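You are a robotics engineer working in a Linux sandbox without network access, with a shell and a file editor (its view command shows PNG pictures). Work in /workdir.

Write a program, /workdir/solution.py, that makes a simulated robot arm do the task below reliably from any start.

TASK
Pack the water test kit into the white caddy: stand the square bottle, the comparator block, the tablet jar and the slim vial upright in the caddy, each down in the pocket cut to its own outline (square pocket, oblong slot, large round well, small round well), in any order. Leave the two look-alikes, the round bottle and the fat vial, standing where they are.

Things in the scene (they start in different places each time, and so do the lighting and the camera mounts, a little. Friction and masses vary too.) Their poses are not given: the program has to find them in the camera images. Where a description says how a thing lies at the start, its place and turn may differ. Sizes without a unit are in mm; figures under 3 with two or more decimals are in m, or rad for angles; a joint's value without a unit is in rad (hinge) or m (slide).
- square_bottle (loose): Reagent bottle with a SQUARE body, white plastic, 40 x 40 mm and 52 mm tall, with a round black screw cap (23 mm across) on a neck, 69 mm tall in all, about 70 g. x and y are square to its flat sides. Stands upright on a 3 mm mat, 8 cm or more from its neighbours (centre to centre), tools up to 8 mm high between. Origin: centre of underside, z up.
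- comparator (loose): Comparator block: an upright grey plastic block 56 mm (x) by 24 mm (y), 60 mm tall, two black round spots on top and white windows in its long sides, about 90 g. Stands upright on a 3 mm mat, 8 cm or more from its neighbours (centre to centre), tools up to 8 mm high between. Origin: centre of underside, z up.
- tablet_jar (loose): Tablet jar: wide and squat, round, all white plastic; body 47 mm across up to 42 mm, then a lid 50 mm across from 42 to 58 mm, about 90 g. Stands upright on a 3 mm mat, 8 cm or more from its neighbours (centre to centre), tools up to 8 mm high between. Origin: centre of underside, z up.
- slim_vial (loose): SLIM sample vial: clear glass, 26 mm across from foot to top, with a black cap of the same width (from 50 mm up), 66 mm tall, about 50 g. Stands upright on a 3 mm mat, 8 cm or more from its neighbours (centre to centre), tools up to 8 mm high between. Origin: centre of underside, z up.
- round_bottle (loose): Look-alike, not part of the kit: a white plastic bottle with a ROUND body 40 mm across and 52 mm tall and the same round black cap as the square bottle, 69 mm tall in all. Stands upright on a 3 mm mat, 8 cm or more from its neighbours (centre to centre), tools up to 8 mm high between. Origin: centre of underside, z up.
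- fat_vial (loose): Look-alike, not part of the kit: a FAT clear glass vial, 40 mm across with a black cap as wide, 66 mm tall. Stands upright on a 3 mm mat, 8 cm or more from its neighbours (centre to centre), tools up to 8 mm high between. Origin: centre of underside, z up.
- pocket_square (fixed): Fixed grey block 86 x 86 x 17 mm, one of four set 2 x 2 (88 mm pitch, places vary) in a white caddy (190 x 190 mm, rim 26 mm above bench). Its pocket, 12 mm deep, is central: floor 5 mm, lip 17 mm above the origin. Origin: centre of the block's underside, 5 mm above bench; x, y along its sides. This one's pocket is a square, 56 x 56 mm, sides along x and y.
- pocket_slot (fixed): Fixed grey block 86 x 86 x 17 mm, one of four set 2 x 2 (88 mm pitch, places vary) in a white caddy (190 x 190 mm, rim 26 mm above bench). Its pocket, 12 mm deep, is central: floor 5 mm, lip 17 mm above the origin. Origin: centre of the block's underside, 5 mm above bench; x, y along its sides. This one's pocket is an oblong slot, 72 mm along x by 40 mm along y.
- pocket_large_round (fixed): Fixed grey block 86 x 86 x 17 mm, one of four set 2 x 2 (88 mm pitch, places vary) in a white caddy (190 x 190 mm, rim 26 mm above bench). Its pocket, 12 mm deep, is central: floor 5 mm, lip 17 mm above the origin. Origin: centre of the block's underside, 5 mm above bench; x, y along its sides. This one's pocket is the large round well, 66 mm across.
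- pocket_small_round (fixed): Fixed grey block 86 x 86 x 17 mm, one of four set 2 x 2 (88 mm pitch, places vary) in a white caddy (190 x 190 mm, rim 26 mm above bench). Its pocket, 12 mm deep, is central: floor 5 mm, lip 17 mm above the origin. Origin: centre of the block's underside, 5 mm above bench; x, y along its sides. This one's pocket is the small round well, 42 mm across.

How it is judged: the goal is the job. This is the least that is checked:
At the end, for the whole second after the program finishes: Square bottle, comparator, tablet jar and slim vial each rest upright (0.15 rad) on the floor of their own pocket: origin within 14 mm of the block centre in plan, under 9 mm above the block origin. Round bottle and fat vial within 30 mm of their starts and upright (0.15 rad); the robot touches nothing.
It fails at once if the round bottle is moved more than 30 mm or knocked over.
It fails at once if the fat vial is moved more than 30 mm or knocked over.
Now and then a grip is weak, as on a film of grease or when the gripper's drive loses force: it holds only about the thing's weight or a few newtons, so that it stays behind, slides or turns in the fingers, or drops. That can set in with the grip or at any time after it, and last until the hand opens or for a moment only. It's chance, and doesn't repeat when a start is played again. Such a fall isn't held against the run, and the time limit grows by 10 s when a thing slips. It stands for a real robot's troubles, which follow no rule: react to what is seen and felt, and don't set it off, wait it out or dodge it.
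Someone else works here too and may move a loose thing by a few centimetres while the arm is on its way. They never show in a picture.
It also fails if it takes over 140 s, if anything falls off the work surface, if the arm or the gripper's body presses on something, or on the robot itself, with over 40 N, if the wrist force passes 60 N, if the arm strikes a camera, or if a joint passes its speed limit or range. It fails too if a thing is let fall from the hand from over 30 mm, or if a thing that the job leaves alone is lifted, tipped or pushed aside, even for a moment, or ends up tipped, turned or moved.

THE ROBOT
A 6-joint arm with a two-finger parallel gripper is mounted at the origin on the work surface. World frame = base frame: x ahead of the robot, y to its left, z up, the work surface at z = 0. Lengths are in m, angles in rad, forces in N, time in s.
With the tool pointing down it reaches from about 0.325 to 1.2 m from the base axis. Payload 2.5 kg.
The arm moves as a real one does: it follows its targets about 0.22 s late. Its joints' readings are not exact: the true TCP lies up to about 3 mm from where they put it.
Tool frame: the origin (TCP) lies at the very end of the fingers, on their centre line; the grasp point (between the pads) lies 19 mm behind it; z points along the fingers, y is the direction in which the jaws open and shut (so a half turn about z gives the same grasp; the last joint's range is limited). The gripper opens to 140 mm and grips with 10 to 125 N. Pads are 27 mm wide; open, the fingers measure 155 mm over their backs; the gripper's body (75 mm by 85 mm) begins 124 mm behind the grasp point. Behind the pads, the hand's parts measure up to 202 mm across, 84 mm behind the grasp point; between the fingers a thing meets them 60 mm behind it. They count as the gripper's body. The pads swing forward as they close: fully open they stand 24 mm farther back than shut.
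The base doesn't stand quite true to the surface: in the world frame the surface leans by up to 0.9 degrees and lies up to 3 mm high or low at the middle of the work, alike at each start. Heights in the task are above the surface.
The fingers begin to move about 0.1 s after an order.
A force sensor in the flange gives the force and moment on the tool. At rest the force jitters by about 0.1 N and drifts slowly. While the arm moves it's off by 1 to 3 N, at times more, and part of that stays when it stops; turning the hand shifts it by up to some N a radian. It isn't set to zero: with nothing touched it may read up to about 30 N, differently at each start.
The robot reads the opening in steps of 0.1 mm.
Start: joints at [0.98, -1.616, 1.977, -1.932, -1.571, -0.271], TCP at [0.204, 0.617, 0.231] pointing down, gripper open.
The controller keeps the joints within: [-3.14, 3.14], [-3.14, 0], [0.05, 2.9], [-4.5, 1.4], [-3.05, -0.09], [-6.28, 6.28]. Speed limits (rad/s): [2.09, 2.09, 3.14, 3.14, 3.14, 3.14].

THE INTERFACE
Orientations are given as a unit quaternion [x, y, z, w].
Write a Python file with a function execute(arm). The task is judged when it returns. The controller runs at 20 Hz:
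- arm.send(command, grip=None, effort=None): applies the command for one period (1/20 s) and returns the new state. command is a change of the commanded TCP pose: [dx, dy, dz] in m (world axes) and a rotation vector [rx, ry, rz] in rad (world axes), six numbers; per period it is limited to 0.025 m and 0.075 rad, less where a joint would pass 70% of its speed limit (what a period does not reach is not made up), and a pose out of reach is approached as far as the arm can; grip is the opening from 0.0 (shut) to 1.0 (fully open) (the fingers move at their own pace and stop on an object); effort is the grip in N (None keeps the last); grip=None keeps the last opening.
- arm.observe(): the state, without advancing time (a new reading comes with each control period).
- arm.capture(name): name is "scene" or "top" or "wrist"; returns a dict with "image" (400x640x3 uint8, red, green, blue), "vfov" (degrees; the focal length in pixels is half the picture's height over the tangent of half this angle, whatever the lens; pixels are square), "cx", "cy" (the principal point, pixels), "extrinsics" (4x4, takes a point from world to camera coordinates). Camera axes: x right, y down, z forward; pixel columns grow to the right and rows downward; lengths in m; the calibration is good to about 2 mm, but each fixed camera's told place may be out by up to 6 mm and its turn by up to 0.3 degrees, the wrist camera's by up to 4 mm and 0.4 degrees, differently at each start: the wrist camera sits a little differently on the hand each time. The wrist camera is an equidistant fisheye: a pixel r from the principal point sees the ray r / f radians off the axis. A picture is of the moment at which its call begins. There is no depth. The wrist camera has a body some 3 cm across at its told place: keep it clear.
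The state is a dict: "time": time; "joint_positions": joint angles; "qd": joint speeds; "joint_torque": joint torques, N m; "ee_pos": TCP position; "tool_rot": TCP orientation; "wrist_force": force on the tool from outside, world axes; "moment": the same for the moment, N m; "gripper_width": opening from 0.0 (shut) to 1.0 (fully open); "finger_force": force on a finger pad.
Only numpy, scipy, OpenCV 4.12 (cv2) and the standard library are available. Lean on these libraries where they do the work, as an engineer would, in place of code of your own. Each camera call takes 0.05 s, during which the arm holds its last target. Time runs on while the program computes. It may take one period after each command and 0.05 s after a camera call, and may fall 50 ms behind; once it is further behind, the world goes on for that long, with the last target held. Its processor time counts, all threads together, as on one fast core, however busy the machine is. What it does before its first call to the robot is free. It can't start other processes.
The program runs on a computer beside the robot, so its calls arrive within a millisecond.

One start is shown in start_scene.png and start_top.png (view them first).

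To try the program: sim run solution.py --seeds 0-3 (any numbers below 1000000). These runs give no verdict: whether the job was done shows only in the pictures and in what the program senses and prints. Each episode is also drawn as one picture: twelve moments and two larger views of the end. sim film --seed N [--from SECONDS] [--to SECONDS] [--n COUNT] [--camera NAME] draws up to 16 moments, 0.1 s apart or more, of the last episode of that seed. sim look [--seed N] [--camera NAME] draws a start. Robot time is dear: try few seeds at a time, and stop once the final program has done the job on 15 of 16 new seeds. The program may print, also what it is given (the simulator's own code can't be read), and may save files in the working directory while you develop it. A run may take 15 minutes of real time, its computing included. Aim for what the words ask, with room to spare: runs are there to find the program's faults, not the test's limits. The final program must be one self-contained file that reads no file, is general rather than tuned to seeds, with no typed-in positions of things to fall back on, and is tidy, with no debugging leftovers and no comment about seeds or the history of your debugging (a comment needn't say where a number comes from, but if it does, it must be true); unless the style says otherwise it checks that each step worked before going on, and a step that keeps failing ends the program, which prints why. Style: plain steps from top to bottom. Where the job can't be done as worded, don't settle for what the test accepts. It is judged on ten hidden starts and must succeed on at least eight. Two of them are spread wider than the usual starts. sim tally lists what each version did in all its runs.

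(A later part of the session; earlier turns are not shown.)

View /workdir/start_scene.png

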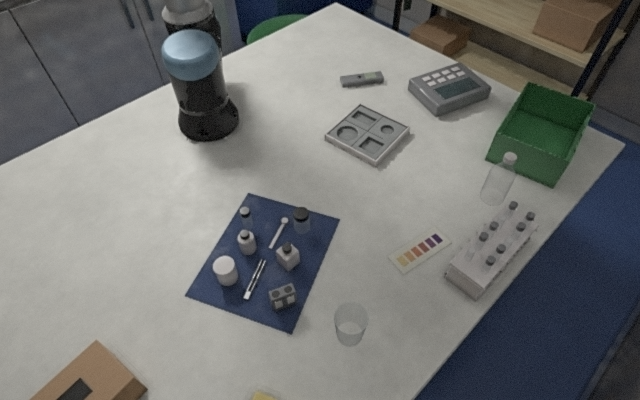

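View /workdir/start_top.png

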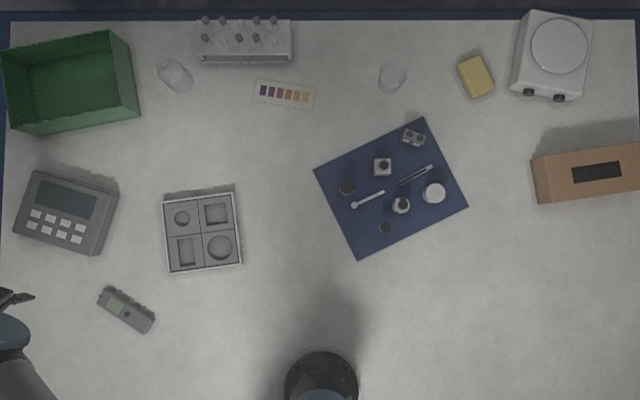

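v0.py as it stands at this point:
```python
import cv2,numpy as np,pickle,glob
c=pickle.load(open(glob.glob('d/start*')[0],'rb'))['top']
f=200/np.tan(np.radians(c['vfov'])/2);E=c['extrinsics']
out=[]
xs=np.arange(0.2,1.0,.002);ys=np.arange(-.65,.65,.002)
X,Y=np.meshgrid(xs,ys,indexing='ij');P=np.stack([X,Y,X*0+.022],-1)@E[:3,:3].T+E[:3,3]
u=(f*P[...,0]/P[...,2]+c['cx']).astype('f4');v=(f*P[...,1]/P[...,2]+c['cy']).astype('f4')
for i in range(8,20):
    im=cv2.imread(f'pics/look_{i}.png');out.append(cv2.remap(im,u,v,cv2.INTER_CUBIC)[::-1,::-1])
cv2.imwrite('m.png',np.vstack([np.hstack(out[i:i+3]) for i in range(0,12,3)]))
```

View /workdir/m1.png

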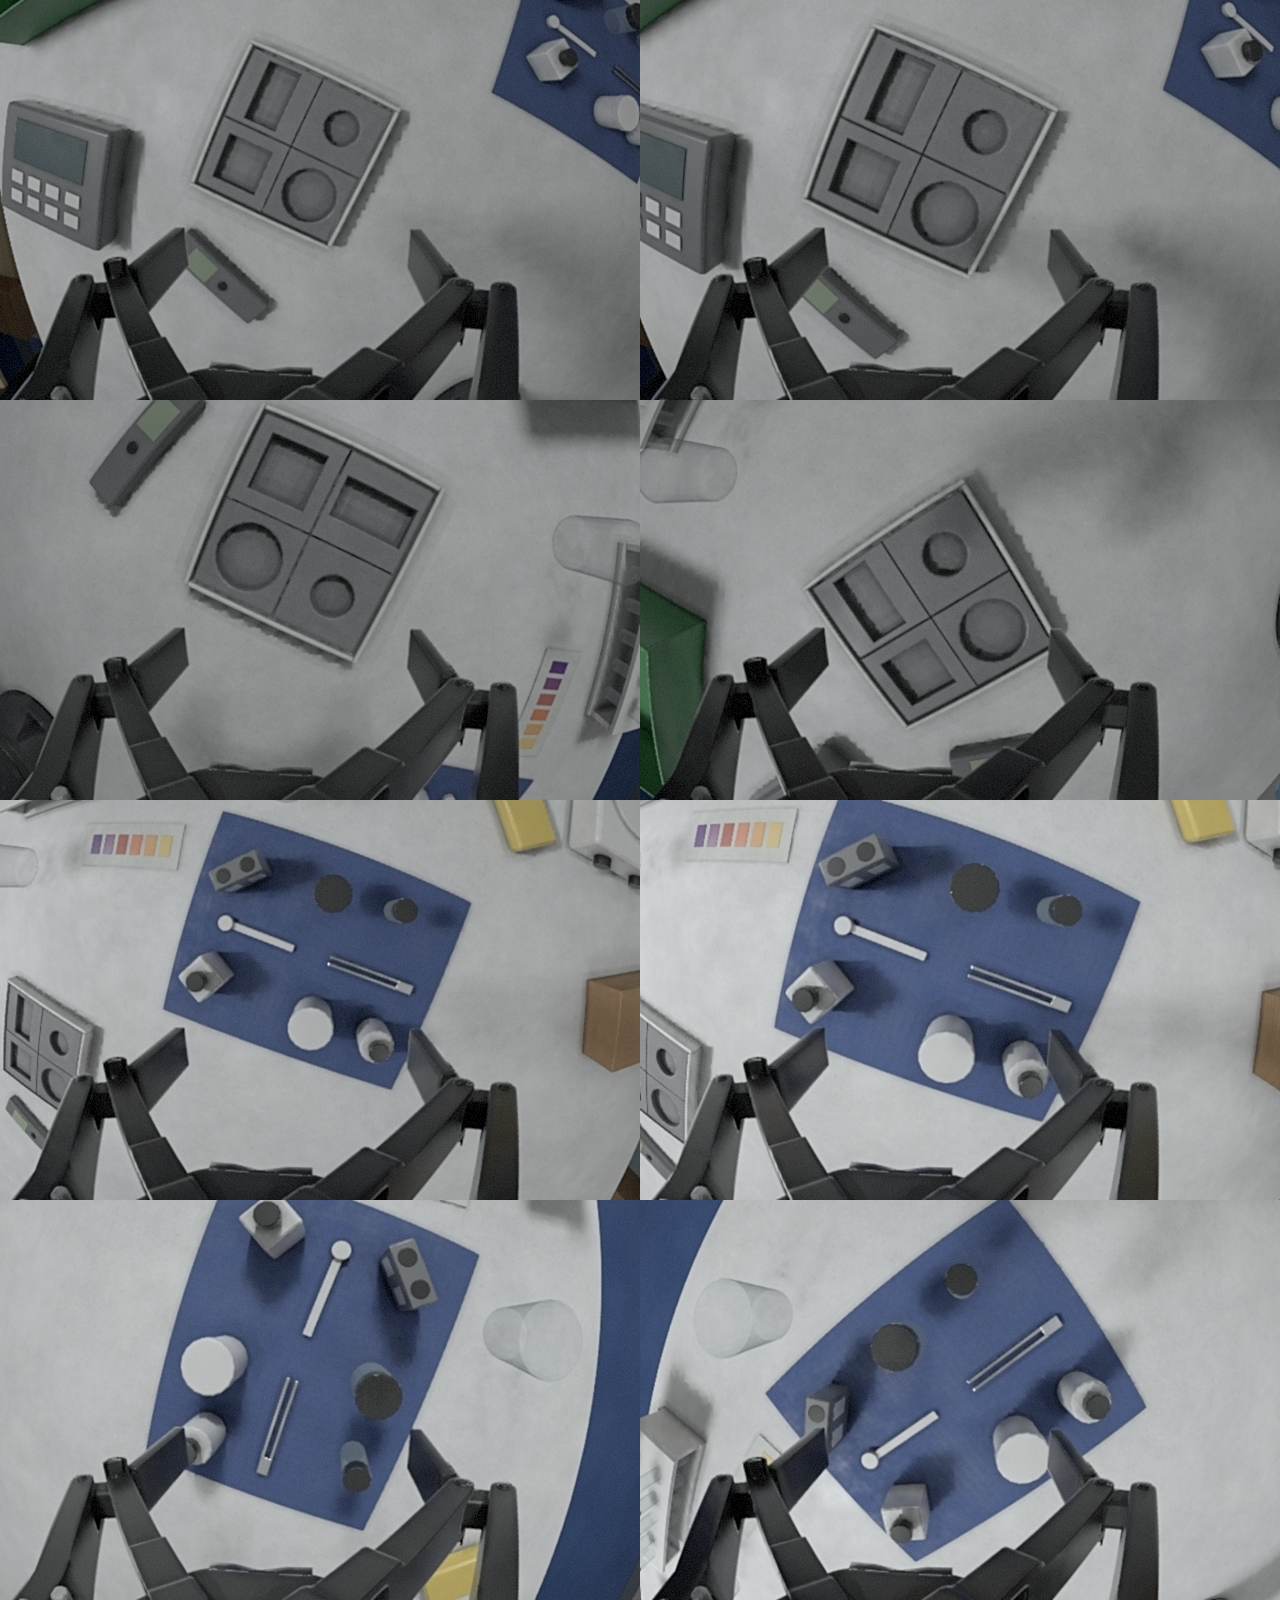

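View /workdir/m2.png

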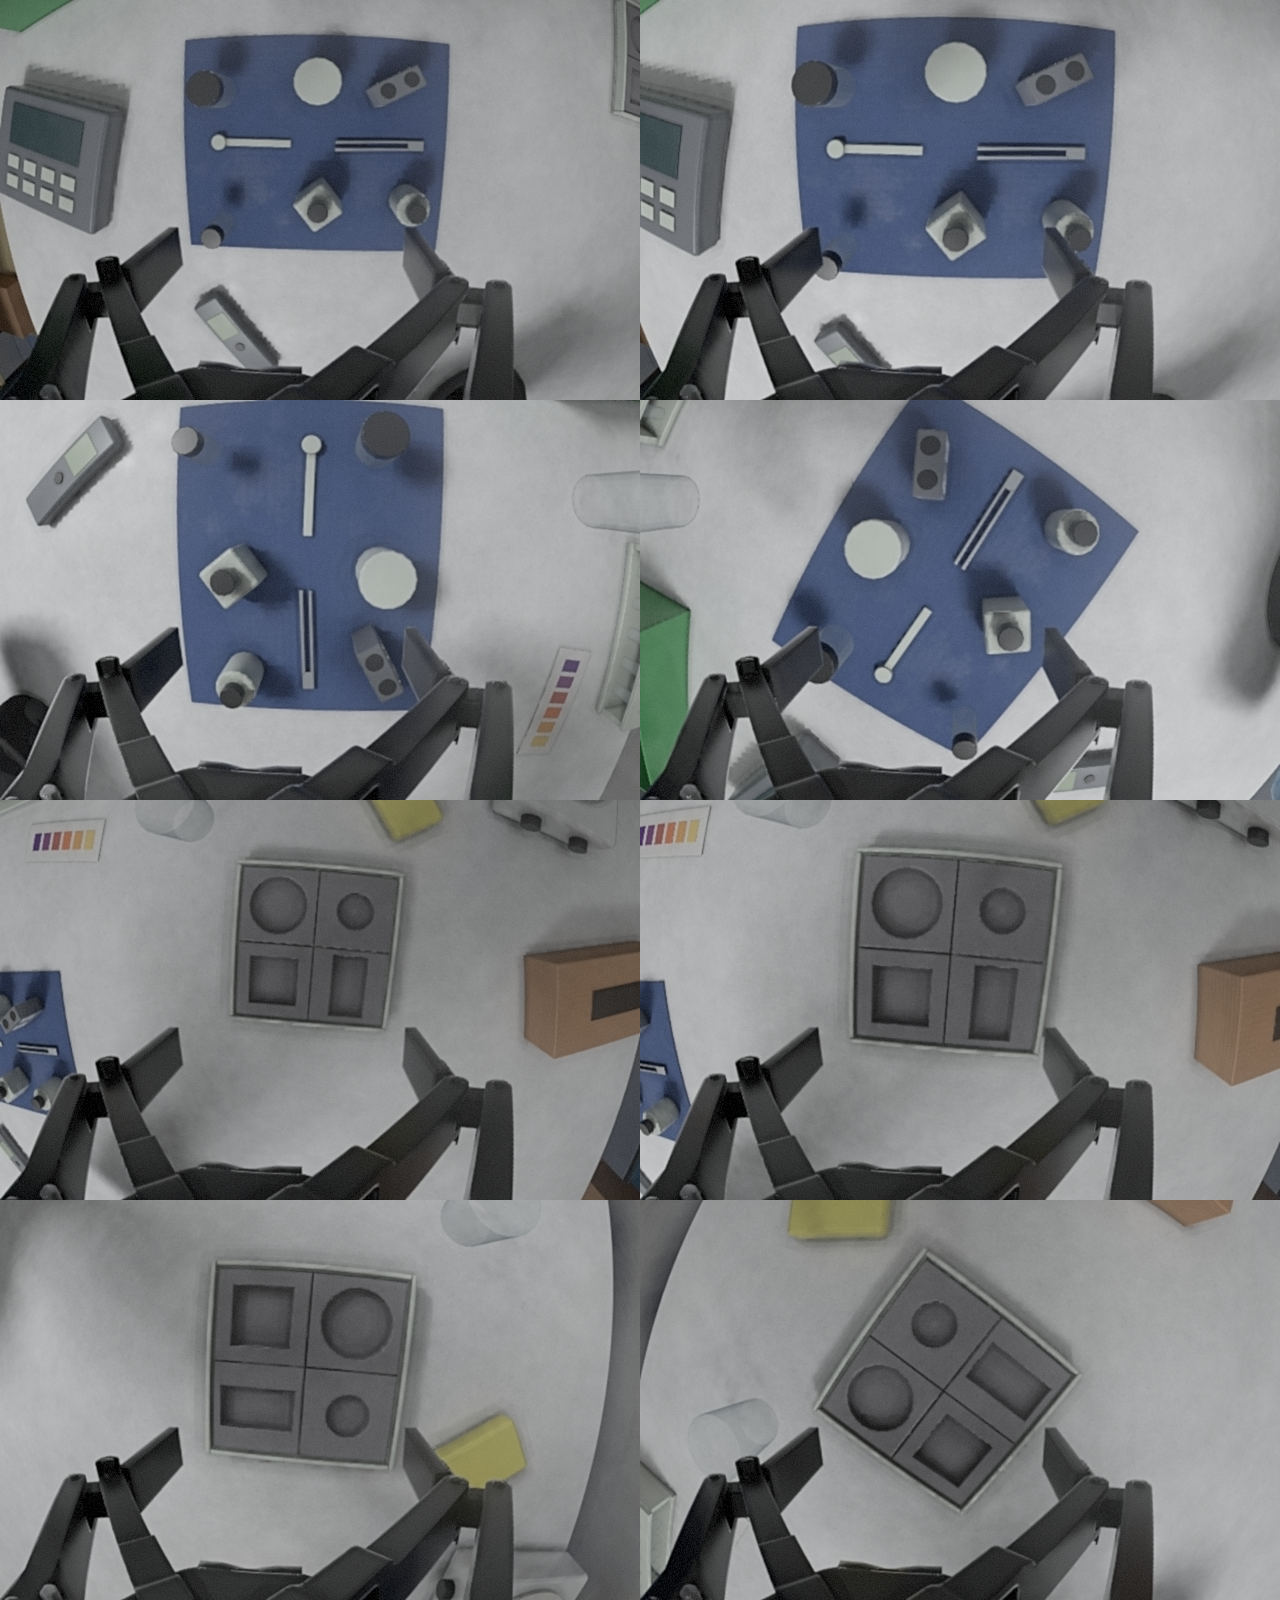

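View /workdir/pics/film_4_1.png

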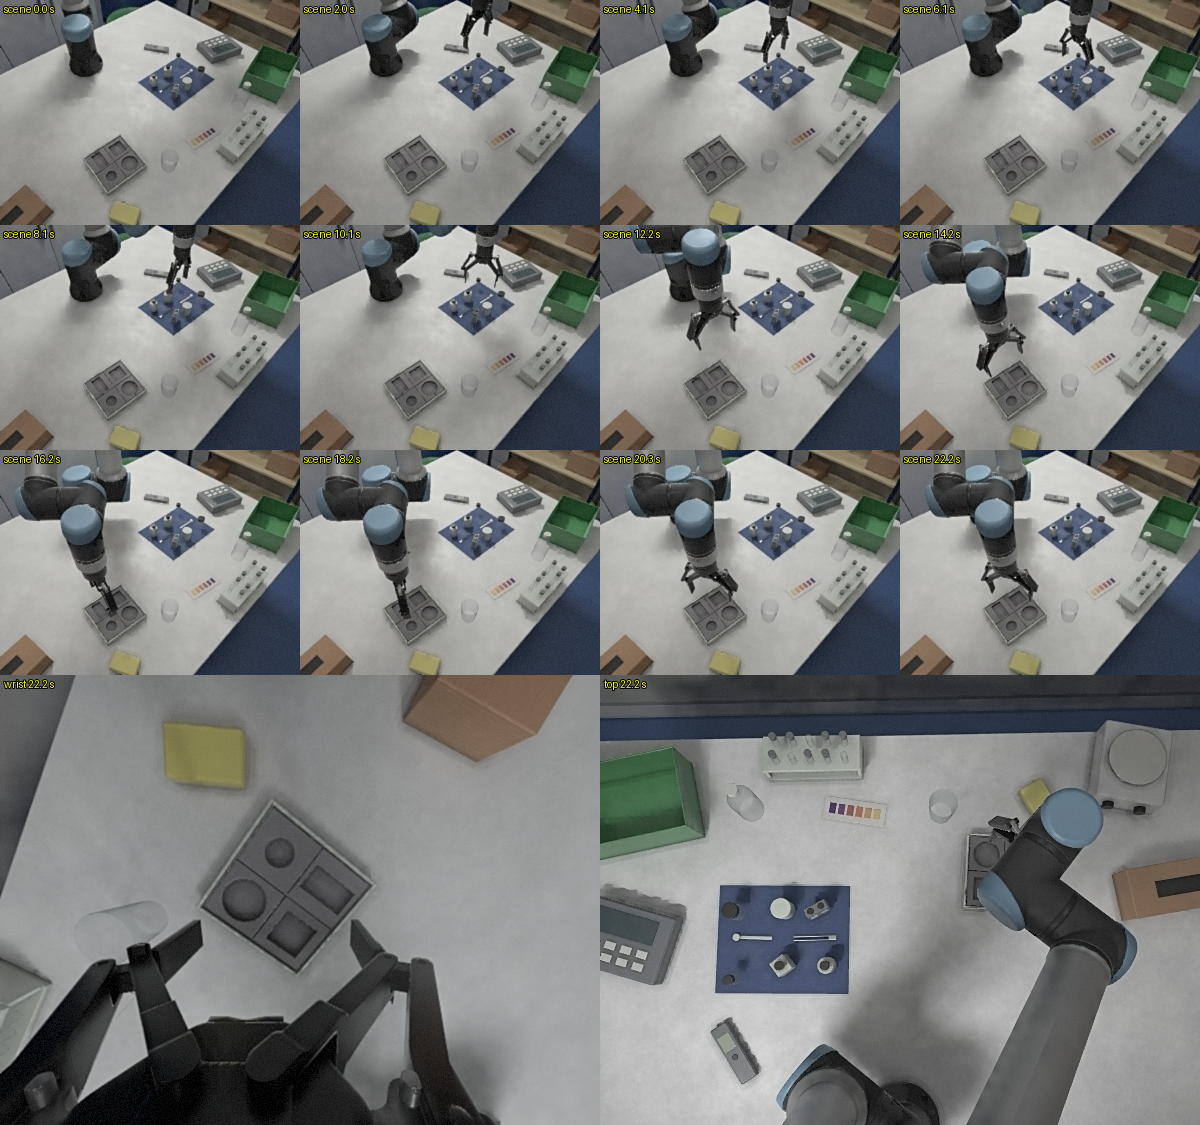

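```bash
cd /workdir; python3 -c "
import cv2,numpy as np
a=cv2.imread('m0.png');b=cv2.imread('m1.png');c=cv2.imread('m2.png')
T=[a[60:160,765:865],a[530:630,180:280],a[630:730,210:310],a[1370:1470,165:265],b[1200:1300,220:320],b[1230:1330,360:460],b[1420:1520,305:405],b[1390:1490,860:960],c[580:680,960:1060],c[420:520,880:980],b[400:500,230:330],c[1250:1350,200:300]]
T=[cv2.resize(t,None,fx=4,fy=4,interpolation=cv2.INTER_CUBIC) for t in T]
cv2.imwrite('m.png',np.vstack([np.hstack(T[i:i+4]) for i in (0,4,8)]))"
```

View /workdir/m.png

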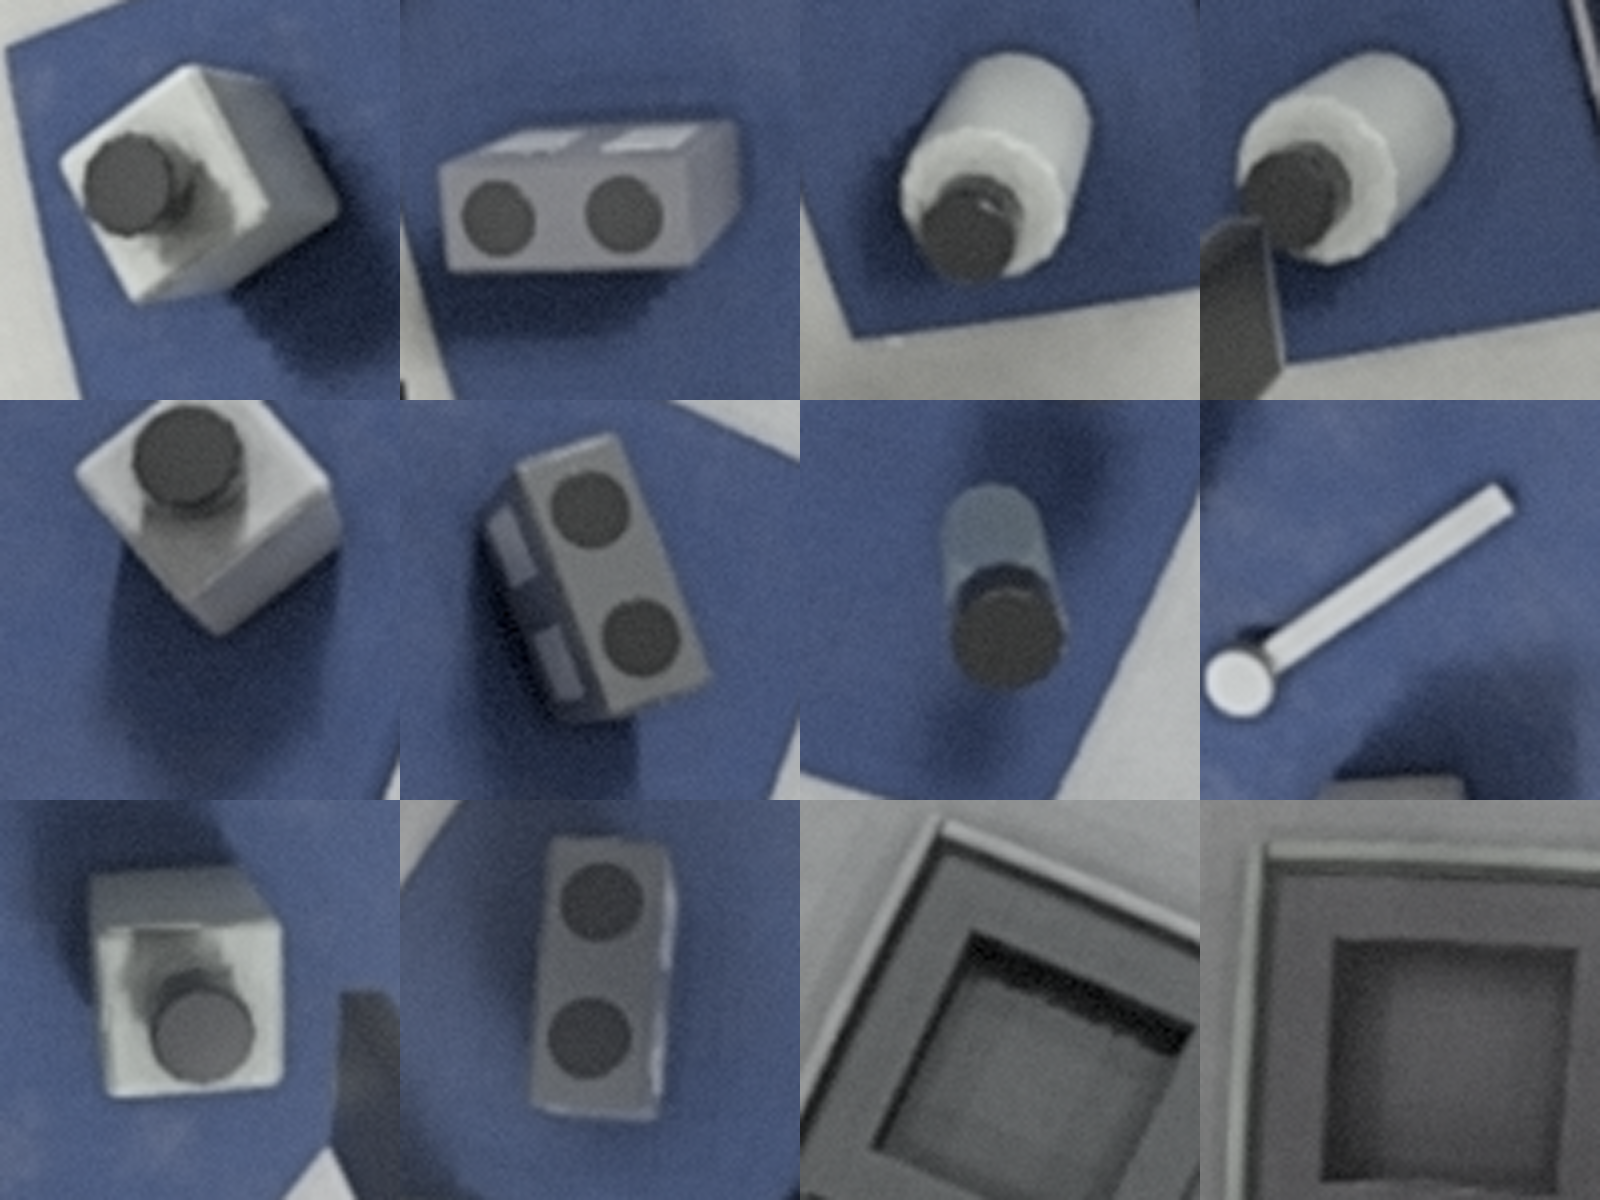

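```bash
cd /workdir; cat > vis.py <<'E'
import itertools
from collections import namedtuple

import cv2
import numpy as np
from scipy.ndimage import gaussian_filter1d, map_coordinates
from scipy.optimize import least_squares, linear_sum_assignment
from scipy.spatial.transform import Rotation

cv2.setNumThreads(1)
MM = 1e-3
UP = np.array([0.0, 0.0, 1.0])

# ---------------------------------------------------------------- shapes

# An outline is (radius,) or (half length, half width). A thing is a stack of
# prisms, each (outline, bottom, top). All in mm.
SHAPES = {
    "square_bottle": [((20, 20), 0, 52), ((11.5,), 56, 69)],
    "comparator": [((28, 12), 0, 60)],
    "tablet_jar": [((23.5,), 0, 42), ((25,), 42, 58)],
    "slim_vial": [((13,), 0, 50), ((13,), 50, 66)],
    "round_bottle": [((20,), 0, 52), ((11.5,), 56, 69)],
    "fat_vial": [((20,), 0, 50), ((20,), 50, 66)],
}
POCKETS = {"square_bottle": (28, 28), "comparator": (36, 20), "tablet_jar": (33,), "slim_vial": (21,)}
SYMMETRY = {"square_bottle": np.pi / 2, "comparator": np.pi}
MAT_TOP, POCKET_FLOOR, POCKET_LIP, CADDY_RIM = 3 * MM, 10 * MM, 22 * MM, 26 * MM
CELLS = np.array([[1, 1, 0], [-1, 1, 0], [-1, -1, 0], [1, -1, 0]]) * 44 * MM

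# How an edge looks from its left to its right.
ANY_STEP, BRIGHTER, DARK_LINE, BRIGHT_LINE = range(4)


class Pose(namedtuple("Pose", "pos rot")):
    """A position and a 3 x 3 rotation matrix."""

    def apply(self, points):
        return points @ self.rot.T + self.pos

    def local(self, points):
        return (points - self.pos) @ self.rot

    def times(self, other):
        return Pose(self.apply(other.pos), self.rot @ other.rot)

    def inverse(self):
        return Pose(-self.pos @ self.rot, self.rot.T)

    def nudged(self, step):
        """Shifted by step[:3] and turned in place by step[3:], both in world axes."""
        return Pose(self.pos + step[:3], turn(step[3:]) @ self.rot)

    @property
    def yaw(self):
        return np.arctan2(self.rot[1, 0], self.rot[0, 0])


def turn(vector):
    return cv2.Rodrigues(np.asarray(vector, float))[0]


def line(start, end, spacing=4.0):
    """Points (m) and tangents along a segment given in mm."""
    start, span = np.array(start, float), np.subtract(end, start)
    count = max(2, int(np.linalg.norm(span) / spacing))
    along = (np.arange(count)[:, None] + 0.5) / count
    return np.c_[(start + along * span) * MM, np.tile(span / np.linalg.norm(span), (count, 1))]


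def ring(outline, z, x=0.0, y=0.0):
    """Points (m) and anticlockwise tangents round an outline given in mm."""
    if len(outline) == 2:
        corners = [(x + i * outline[0], y + j * outline[1], z) for i, j in ((1, 1), (-1, 1), (-1, -1), (1, -1))]
        return np.vstack([line(corners[k - 1], corners[k]) for k in range(4)])
    a = np.linspace(0, 2 * np.pi, int(12 + outline[0]), endpoint=False)
    points = np.c_[x + outline[0] * np.cos(a), y + outline[0] * np.sin(a), z + 0 * a]
    return np.c_[points * MM, -np.sin(a), np.cos(a), 0 * a]


def fixed_edges(name):
    """The edges of a thing that do not depend on where it is seen from."""
    edges = []
    for outline, bottom, top in SHAPES[name]:
        edges += [ring(outline, bottom), ring(outline, top)]
        if len(outline) == 2:
            edges += [line((i * outline[0], j * outline[1], bottom), (i * outline[0], j * outline[1], top), 8)
                      for i in (-1, 1) for j in (-1, 1)]
    if name == "comparator":
        edges += [ring((8.5,), 60, x) for x in (-14, 14)]
    return np.unique(np.vstack(edges).round(7), axis=0)


FIXED_EDGES = {name: fixed_edges(name) for name in SHAPES}


def visible_edges(name, eye):
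    """The edges of a thing seen from the point eye, all in the thing's own frame."""
    edges = [FIXED_EDGES[name]]
    for outline, bottom, top in SHAPES[name]:
        if len(outline) == 1 and np.hypot(*eye[:2]) > 1.5 * outline[0] * MM:
            spread = np.arccos(outline[0] * MM / np.hypot(*eye[:2]))
            for a in np.arctan2(eye[1], eye[0]) + np.array([-spread, spread]):
                x, y = outline[0] * np.cos(a), outline[0] * np.sin(a)
                edges.append(line((x, y, bottom), (x, y, top), 6))
    edges = np.vstack(edges)
    rays = eye - edges[:, :3]
    rays /= np.linalg.norm(rays, axis=1, keepdims=True)
    x, y, z = (edges[:, :3] / MM + np.array([2, 5, 9, 14, 20, 30, 45])[:, None, None] * rays).T
    hidden = np.zeros(len(edges), bool)
    for outline, bottom, top in SHAPES[name]:
        depth = outline[0] - np.hypot(x, y) if len(outline) == 1 else np.minimum(outline[0] - abs(x), outline[1] - abs(y))
        hidden |= ((depth > 0.2) & (z > bottom + 0.2) & (z < top - 0.2)).any(axis=1)
    return edges[~hidden]


def caddy_edges(pockets=()):
    """Rim, seams and the lips of the given (cell, outline) pockets, with their looks."""
    parts = [(ring((93, 93), CADDY_RIM / MM)[::2], BRIGHT_LINE),
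             (line((-84, 0, POCKET_LIP / MM), (84, 0, POCKET_LIP / MM)), DARK_LINE),
             (line((0, -84, POCKET_LIP / MM), (0, 84, POCKET_LIP / MM)), DARK_LINE)]
    parts += [(ring(outline, POCKET_LIP / MM, *cell[:2] / MM), BRIGHTER) for cell, outline in pockets]
    return np.vstack([e for e, _ in parts]), np.concatenate([[look] * len(e) for e, look in parts])


# ---------------------------------------------------------------- pictures

class View:
    """A picture redrawn as if its camera looked straight down, rows along x and columns along y."""

    DIRECTIONS = 12

    def __init__(self, shot, fisheye, mount=np.zeros(6)):
        told = Pose(shot["extrinsics"][:3, 3], shot["extrinsics"][:3, :3]).inverse()
        self.camera = told.times(Pose(mount[:3], turn(mount[3:])))
        self.focal = shot["image"].shape[0] / 2 / np.tan(np.radians(shot["vfov"]) / 2)
        self.half = 340
        axis = self.camera.rot[:, 2]
        self.centre = self.half + self.focal * axis[:2] / axis[2]
        rows, cols = np.indices((2 * self.half, 2 * self.half), np.float32)
        rays = np.dstack([rows - np.float32(self.centre[0]), cols - np.float32(self.centre[1]),
                          np.full_like(rows, -self.focal)])
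        x, y, z = cv2.split(cv2.transform(rays, self.camera.rot.T))
        radius = np.hypot(x, y) + 1e-6
        scale = self.focal * (np.arctan2(radius, z) / radius if fisheye else 1 / z)
        u, v = (np.float32(x * scale + shot["cx"]), np.float32(y * scale + shot["cy"]))
        self.colour = cv2.remap(shot["image"], u, v, cv2.INTER_CUBIC, borderMode=cv2.BORDER_REPLICATE)
        self.valid = (u > 2) & (v > 2) & (u < shot["image"].shape[1] - 3) & (v < shot["image"].shape[0] - 3)
        self.valid[[0, -1]] = self.valid[:, [0, -1]] = False
        red, green, blue = cv2.split(np.log(cv2.GaussianBlur(np.float32(self.colour), (0, 0), 0.7) + 20))
        self.light = (red + green + blue) / 3
        self.tint = cv2.GaussianBlur(blue - red, (0, 0), 0.7) * 1.5
        self.edginess = self.edge_maps()

    def edge_maps(self):
        """For each direction, how clearly (0 to 1) an edge runs that way at each pixel."""
        a = b = total = 0
        for channel in (self.light, self.tint):
            gx, gy = (cv2.Sobel(channel, cv2.CV_32F, i, 1 - i, scale=1 / 8) for i in (0, 1))
            a, b, total = a + gy * gy - gx * gx, b - 2 * gx * gy, total + gx * gx + gy * gy
        weight = self.valid / (total + 0.025 ** 2)
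        a, b = a * weight, b * weight
        angles = np.arange(self.DIRECTIONS) * 2 * np.pi / self.DIRECTIONS
        return np.stack([np.maximum(cv2.addWeighted(a, np.cos(t), b, np.sin(t), 0), 0) ** 2 for t in angles])

    def project(self, points):
        offset = points - self.camera.pos
        return self.centre - self.focal * offset[..., :2] / offset[..., 2:]

    def on_plane(self, pixels, z):
        xy = self.camera.pos[:2] + (pixels - self.centre) * (self.camera.pos[2] - z) / self.focal
        return np.concatenate([xy, np.full_like(xy[..., :1], z)], axis=-1)

    def trace(self, edges, pose):
        """Pixels and unit tangents of model edges in this picture."""
        pixels = self.project(pose.apply(edges[:, :3]))
        tangents = self.project(pose.apply(edges[:, :3] + MM * edges[:, 3:])) - pixels
        return pixels, tangents / (np.linalg.norm(tangents, axis=1, keepdims=True) + 1e-9)

    def snap(self, edges, pose, reach, looks=ANY_STEP):
        """Look up to reach pixels to either side of each model edge point for the real edge.

        Returns the pixels found, the normals, and a weight from 0 to 1 for each.
        """
        pixels, tangents = self.trace(edges, pose)
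        normals = np.c_[tangents[:, 1], -tangents[:, 0]]
        steps = np.arange(-reach - 4, reach + 4.1, 0.25)
        where = (pixels[:, None] + steps[:, None] * normals[:, None]).transpose(2, 0, 1)
        light, tint = (map_coordinates(c, where, order=1, mode="nearest") for c in (self.light, self.tint))
        slope, tint_slope = (4 * gaussian_filter1d(c, 2, order=1) for c in (light, tint))
        bend = 16 * gaussian_filter1d(light, 4, order=2, truncate=6)
        strength = np.choose(np.reshape(looks, (-1, 1)), [np.hypot(slope, tint_slope), slope, bend, -bend])
        peak = (strength >= np.roll(strength, 1, 1)) & (strength > np.roll(strength, -1, 1)) & (abs(steps) <= reach)
        strength = np.maximum(strength, 0) * peak
        weight = strength ** 2 / (strength ** 2 + 0.02 ** 2)
        best = np.argmax(np.sqrt(strength) * weight * np.exp(-0.5 * (steps / reach) ** 2), axis=1)
        inside = map_coordinates(self.valid.view(np.uint8), pixels.T, order=0)
        return pixels + steps[best, None] * normals, normals, weight[np.arange(len(best)), best] * inside


# ---------------------------------------------------------------- finding things

Sighting = namedtuple("Sighting", "score pose")


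def search(views, name, centre, reach, rests, step=2.5 * MM):
    """Best match of a thing over a square of places round centre, for each way of resting."""
    grid = np.arange(-reach, reach + step / 2, step)
    found = []
    for rest in rests:
        pose, total = Pose(centre + rest.pos, rest.rot), 0
        for view in views:
            edges = visible_edges(name, pose.local(view.camera.pos))
            pixels, tangents = view.trace(edges, pose)
            scale = view.focal / (view.camera.pos[2] - pose.apply(edges[:, :3])[:, 2])
            size = 2 * view.half
            at = np.clip(pixels[..., None] + scale[:, None, None] * grid + 0.5, 0, size - 1).astype(np.int32)
            way = np.rint(np.arctan2(tangents[:, 1], tangents[:, 0]) / np.pi * view.DIRECTIONS) % view.DIRECTIONS
            rows = (way.astype(np.int32)[:, None] * size + at[:, 0]) * size
            total = total + view.edginess.take(rows[:, :, None] + at[:, 1, None, :]).mean(axis=0)
        i, j = np.unravel_index(np.argmax(total), total.shape)
        found.append(Sighting(total[i, j] / len(views), Pose(pose.pos + [grid[i], grid[j], 0], pose.rot)))
    return sorted(found, key=lambda s: -s.score)


def agreement(view, edges, pose, looks=ANY_STEP):
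    """How much (0 to 1) of the model's edges the picture shows right where the model has them."""
    pixels, tangents = view.trace(edges, pose)
    found, _, weight = view.snap(edges, pose, 2, looks)
    way = np.rint(np.arctan2(tangents[:, 1], tangents[:, 0]) / np.pi * view.DIRECTIONS) % view.DIRECTIONS
    along = map_coordinates(view.edginess, np.c_[way, found].T, order=1) if np.all(looks == ANY_STEP) else 1
    return np.mean(np.sqrt(weight * along) * np.exp(-0.5 * np.sum((found - pixels) ** 2, axis=1) / 1.2 ** 2))


def fit(views, name, pose, freedom):
    """Pull a thing's edges onto the pictures. Each row of freedom is one likely step of the pose."""
    freedom, amount = np.asarray(freedom), np.zeros(len(freedom))
    for reach in (4, 2.5, 1.5):
        now, matches = pose.nudged(amount @ freedom), []
        for view in views:
            edges = visible_edges(name, now.local(view.camera.pos))
            matches.append((view, edges[:, :3], *view.snap(edges, now, reach)))

        def misfit(trial):
            moved = pose.nudged(trial @ freedom)
            return np.concatenate([np.sum((view.project(moved.apply(points)) - found) * normals, axis=1) * weight
                                   for view, points, found, normals, weight in matches] + [trial])

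        amount = least_squares(misfit, amount, loss="cauchy", f_scale=0.7, max_nfev=6).x
    pose = pose.nudged(amount @ freedom)
    score = np.mean([agreement(v, visible_edges(name, pose.local(v.camera.pos)), pose) for v in views])
    return Sighting(score, pose)


ON_THE_FLOOR = np.diag([10 * MM, 10 * MM, 0, 0, 0, 0.3])[[0, 1, 5]]
HEIGHT_FREE = np.diag([10 * MM, 10 * MM, 5 * MM, 0, 0, 0.3])[[0, 1, 2, 5]]


def standing(name):
    """The distinct ways a thing can stand."""
    return [Pose(np.zeros(3), turn(a * UP)) for a in np.arange(0, SYMMETRY.get(name, 0.1) - 0.01, np.pi / 18)]


def find_mat(top):
    """Centre, yaw of the long side and half sizes of the blue mat."""
    blue = cv2.morphologyEx(np.uint8((top.tint > 0.3) & top.valid), cv2.MORPH_OPEN, np.ones((3, 3)))
    best = None
    for contour in cv2.findContours(blue, cv2.RETR_EXTERNAL, cv2.CHAIN_APPROX_SIMPLE)[0]:
        xy = top.on_plane(contour[:, 0, ::-1].astype(float), MAT_TOP)[:, :2]
        centre, size, angle = cv2.minAreaRect(np.float32(xy))
        area = cv2.contourArea(np.float32(xy))
        if 0.15 < min(size) and max(size) < 0.5 and area > 0.7 * size[0] * size[1] and (not best or area > best[0]):
            yaw = np.radians(angle) + (np.pi / 2 if size[1] > size[0] else 0)
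            best = area, Pose(np.r_[centre, MAT_TOP], turn(yaw * UP)), np.array([max(size), min(size)]) / 2
    return best and best[1:]


def caddy_candidates(view, count):
    """The places where the picture looks most like the caddy's bright rim and dark seams."""
    mm_per_pixel = (view.camera.pos[2] - CADDY_RIM) / view.focal / MM
    fine = 2 / mm_per_pixel

    def lines(picture):
        return cv2.GaussianBlur(picture, (0, 0), 0.7 * fine) - cv2.GaussianBlur(picture, (0, 0), 2.2 * fine)

    picture = np.clip(lines(view.light), -0.05, 0.05) * view.valid
    half = int(100 / mm_per_pixel)
    x, y = (np.indices((2 * half + 1,) * 2) - half) * mm_per_pixel
    yaws, scores = np.radians(np.arange(0, 90, 3)), []
    for yaw in yaws:
        a, b = abs(x * np.cos(yaw) + y * np.sin(yaw)), abs(y * np.cos(yaw) - x * np.sin(yaw))
        out = np.maximum(a, b)
        template = np.exp(-((out - 93) / 2.5) ** 2) - np.exp(-((out - 88) / 2.5) ** 2)
        template -= 2 * np.exp(-(np.minimum(a, b) / 2) ** 2) * (out < 87)
        template = lines(np.float32(template))
        scores.append(cv2.filter2D(picture, -1, template / abs(template).sum()))
    scores = np.array(scores)
    best, poses = scores.max(axis=0), []
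    for _ in range(count):
        _, peak, _, (col, row) = cv2.minMaxLoc(best)
        x, y, _ = view.on_plane(np.array([row, col], float), CADDY_RIM)
        poses.append(Sighting(peak, Pose(np.array([x, y, 0]), turn(yaws[scores[:, row, col].argmax()] * UP))))
        cv2.circle(best, (col, row), half, 0, -1)
    return poses


def fit_caddy(views, pose, pockets, reaches):
    """Fit the caddy's pose, and with it the error of the wrist camera's told mount."""
    edges, looks = caddy_edges(pockets)
    spread = np.array([20 * MM, 20 * MM, 5 * MM, 0.01, 0.01, 0.1] + [3 * MM, 3 * MM, 1 * MM] + [0.004] * 3)

    def as_told(view, amount):
        step = amount * spread
        true_camera = view.camera.times(Pose(step[6:9], turn(step[9:])))
        return view.camera.times(true_camera.inverse()).times(pose.nudged(step[:6]))

    amount = np.zeros(12)
    for reach in reaches:
        matches = [(view, *view.snap(edges, as_told(view, amount), reach, looks)) for view in views]

        def misfit(trial):
            return np.concatenate([np.sum((view.trace(edges, as_told(view, trial))[0] - found) * normals, axis=1) * weight
                                   for view, found, normals, weight in matches] + [2 * trial])

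        amount = least_squares(misfit, amount, loss="cauchy", f_scale=max(0.7, reach / 4), max_nfev=8).x
    return pose.nudged((amount * spread)[:6]), (amount * spread)[6:], [as_told(view, amount) for view in views]


def read_caddy(views, guess):
    """Returns a score, the caddy's pose, each item's seat on its pocket floor, and the camera mount error."""
    caddy, _, seen = fit_caddy(views, guess, (), (14, 10, 6, 3))
    scores = np.zeros((len(POCKETS), len(CELLS), 2))
    for (i, outline), (j, cell), crosswise in itertools.product(enumerate(POCKETS.values()), enumerate(CELLS), (0, 1)):
        lip = ring(outline[::-1] if crosswise else outline, POCKET_LIP / MM, *cell[:2] / MM)
        scores[i, j, crosswise] = np.mean([agreement(v, lip, p, BRIGHTER) for v, p in zip(views, seen)])
    _, cells = linear_sum_assignment(-scores.max(axis=2))
    layout = [(name, CELLS[j], scores[i, j].argmax()) for i, (name, j) in enumerate(zip(POCKETS, cells))]
    pockets = [(cell, POCKETS[name][::-1] if crosswise else POCKETS[name]) for name, cell, crosswise in layout]
    caddy, mount, _ = fit_caddy(views, caddy, pockets, (10, 5, 3, 2))
    seats = {name: caddy.times(Pose(cell + POCKET_FLOOR * UP, turn(crosswise * np.pi / 2 * UP)))
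             for name, cell, crosswise in layout}
    DBG.append(scores.max(axis=2))
    return min(scores[i, j].max() for i, j in enumerate(cells)), caddy, seats, mount
DBG=[]

def read_mat(views, mat, half_size):
    """Find all six things on the mat, no two in the same place."""
    tiles = [mat.apply(np.array([x, y, 0])) for x in np.linspace(-1, 1, 5) * (half_size[0] - 0.03)
             for y in np.linspace(-1, 1, 4) * (half_size[1] - 0.03)]
    options = {}
    for name in SHAPES:
        rough = sorted((search(views, name, tile, 0.042, standing(name), 3 * MM)[0] for tile in tiles), key=lambda s: -s.score)
        options[name] = []
        for _, pose in rough:
            if len(options[name]) < 3 and all(apart(pose, s.pose) > 0.01 for s in options[name]):
                options[name].append(fit(views, name, pose, HEIGHT_FREE))
    DBG.append(options)
    choices = [c for c in itertools.product(*options.values())
               if all(apart(a.pose, b.pose) > 0.04 for a, b in itertools.combinations(c, 2))]
    return dict(zip(SHAPES, max(choices, key=lambda c: sum(s.score for s in c)))) if choices else None


def apart(a, b):
    return np.hypot(*(a.pos - b.pos)[:2])
E
cat > t1.py <<'E'
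from vis import *
import pickle,glob,time
np.set_printoptions(precision=4,suppress=True,linewidth=150)
c0=pickle.load(open(glob.glob('d/start*')[0],'rb'))['top']
for i in [0,1,2,3,4,5,6]+list(range(8,20)):
    c=dict(c0,image=cv2.imread(f'pics/look_{i}.png')[...,::-1].copy());t=time.process_time();v=View(c,False);t1=time.process_time()
    m=find_mat(v);k=caddy_candidates(v,3)
    print(i,m[0].pos[:2],m[1],[(round(s.score*1e3,1),s.pose.pos[:2].round(2)) for s in k],round(t1-t,2),round(time.process_time()-t1,2))
def draw(v,items):
    im=cv2.resize(v.colour[...,::-1],None,fx=2,fy=2)
    for e,p in items:
        for q in v.trace(e,p)[0]: cv2.circle(im,(int(q[1]*2+1),int(q[0]*2+1)),1,(0,0,255),-1)
    return im
O=[]
for f in sorted(glob.glob('d/v_*')):
    top,_,_,D=pickle.load(open(f,'rb'));tv=View(top,False);mat,hs=find_mat(tv);g=caddy_candidates(tv,1)[0].pose
    t=time.process_time()
    cv=[View(d[2],True) for d in D if d[0]=='cad']
    sc,cad,seats,mount=read_caddy(cv,g);print('caddy',sc,cad.pos,g.pos,cad.rot[:,2],mount,time.process_time()-t);print(DBG[-1])
    if sc<.3: mount=np.zeros(6)
    else: print('  subset',[ (r[1].pos,r[3]) for r in [read_caddy([cv[0],cv[2]],g)]])
    t=time.process_time()
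    mv=[View(d[2],True,mount) for d in D if d[0]=='mat']
    r=read_mat([mv[0],mv[2]],mat,hs);print(time.process_time()-t)
    for n,s in r.items():
        print(n,round(s.score,2),s.pose.pos,[round(o.score,2) for o in DBG[-1][n]],[(lambda q:(round(float(q.score),2),((q.pose.pos-s.pose.pos)[:2]*1e3).round(1).tolist()))(fit([v],n,s.pose,ON_THE_FLOOR)) for v in mv])
    O.append(np.hstack([draw(mv[1],[(visible_edges(n,s.pose.local(mv[1].camera.pos)),s.pose) for n,s in r.items()])[350:1150,300:1100],
      draw(View([d[2] for d in D if d[0]=='cad'][1],True,mount),[(caddy_edges()[0],cad)]+[(ring(POCKETS[n],12),p) for n,p in seats.items()])[350:1150,300:1100]]))
cv2.imwrite('m.png',np.vstack(O))
E
OMP_NUM_THREADS=1 python3 t1.py
```

View /workdir/m.png

```text
Traceback (most recent call last):
  File "/workdir/t1.py", line 8, in <module>
    print(i,m[0].pos[:2],m[1],[(round(s.score*1e3,1),s.pose.pos[:2].round(2)) for s in k],round(t1-t,2),round(time.process_time()-t1,2))
            ~^^^
TypeError: 'NoneType' object is not subscriptable
```

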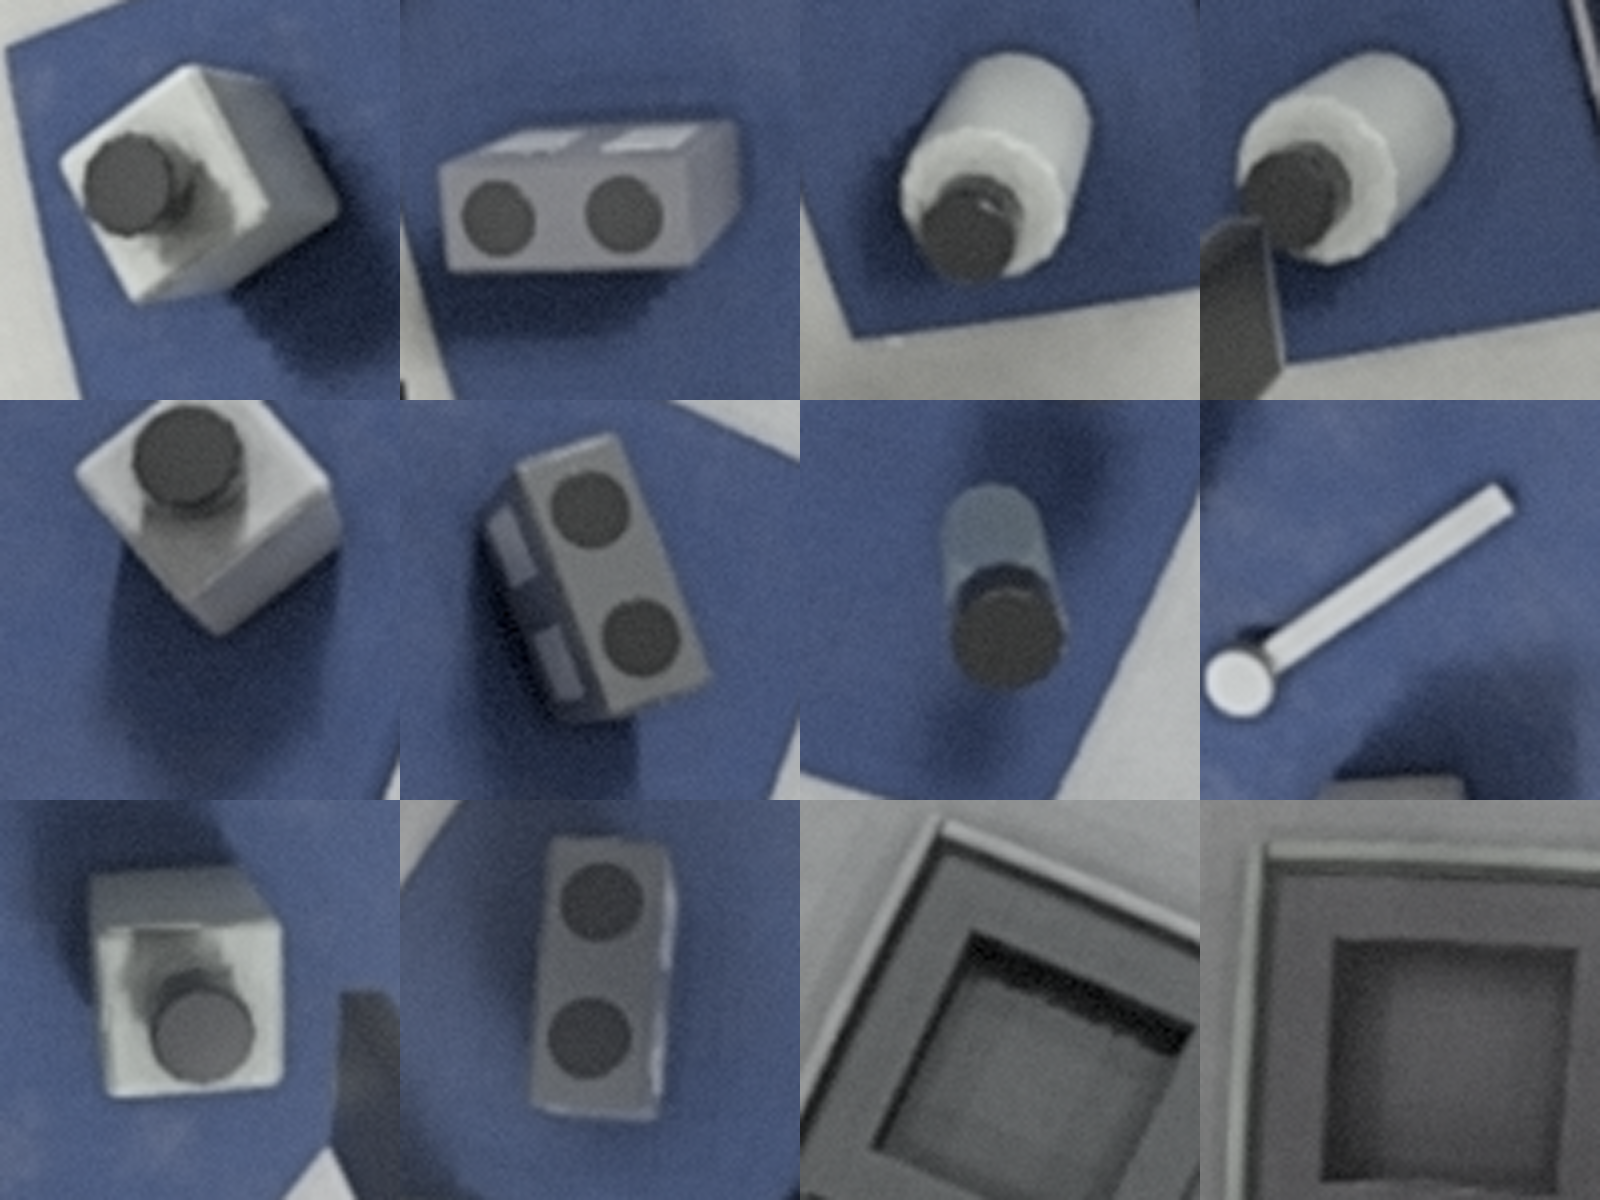

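```bash
cd /workdir; python3 -c "
from vis import *
import pickle,glob
c0=pickle.load(open(glob.glob('d/start*')[0],'rb'))['top']
v=View(dict(c0,image=cv2.imread('pics/look_0.png')[...,::-1].copy()),False);print(find_mat(v))
cv2.imwrite('m.png',np.hstack([v.colour[...,::-1],np.dstack([np.uint8((v.tint>.3)*255*v.valid)]*3)]))"
```

View /workdir/m.png

```text
None
```

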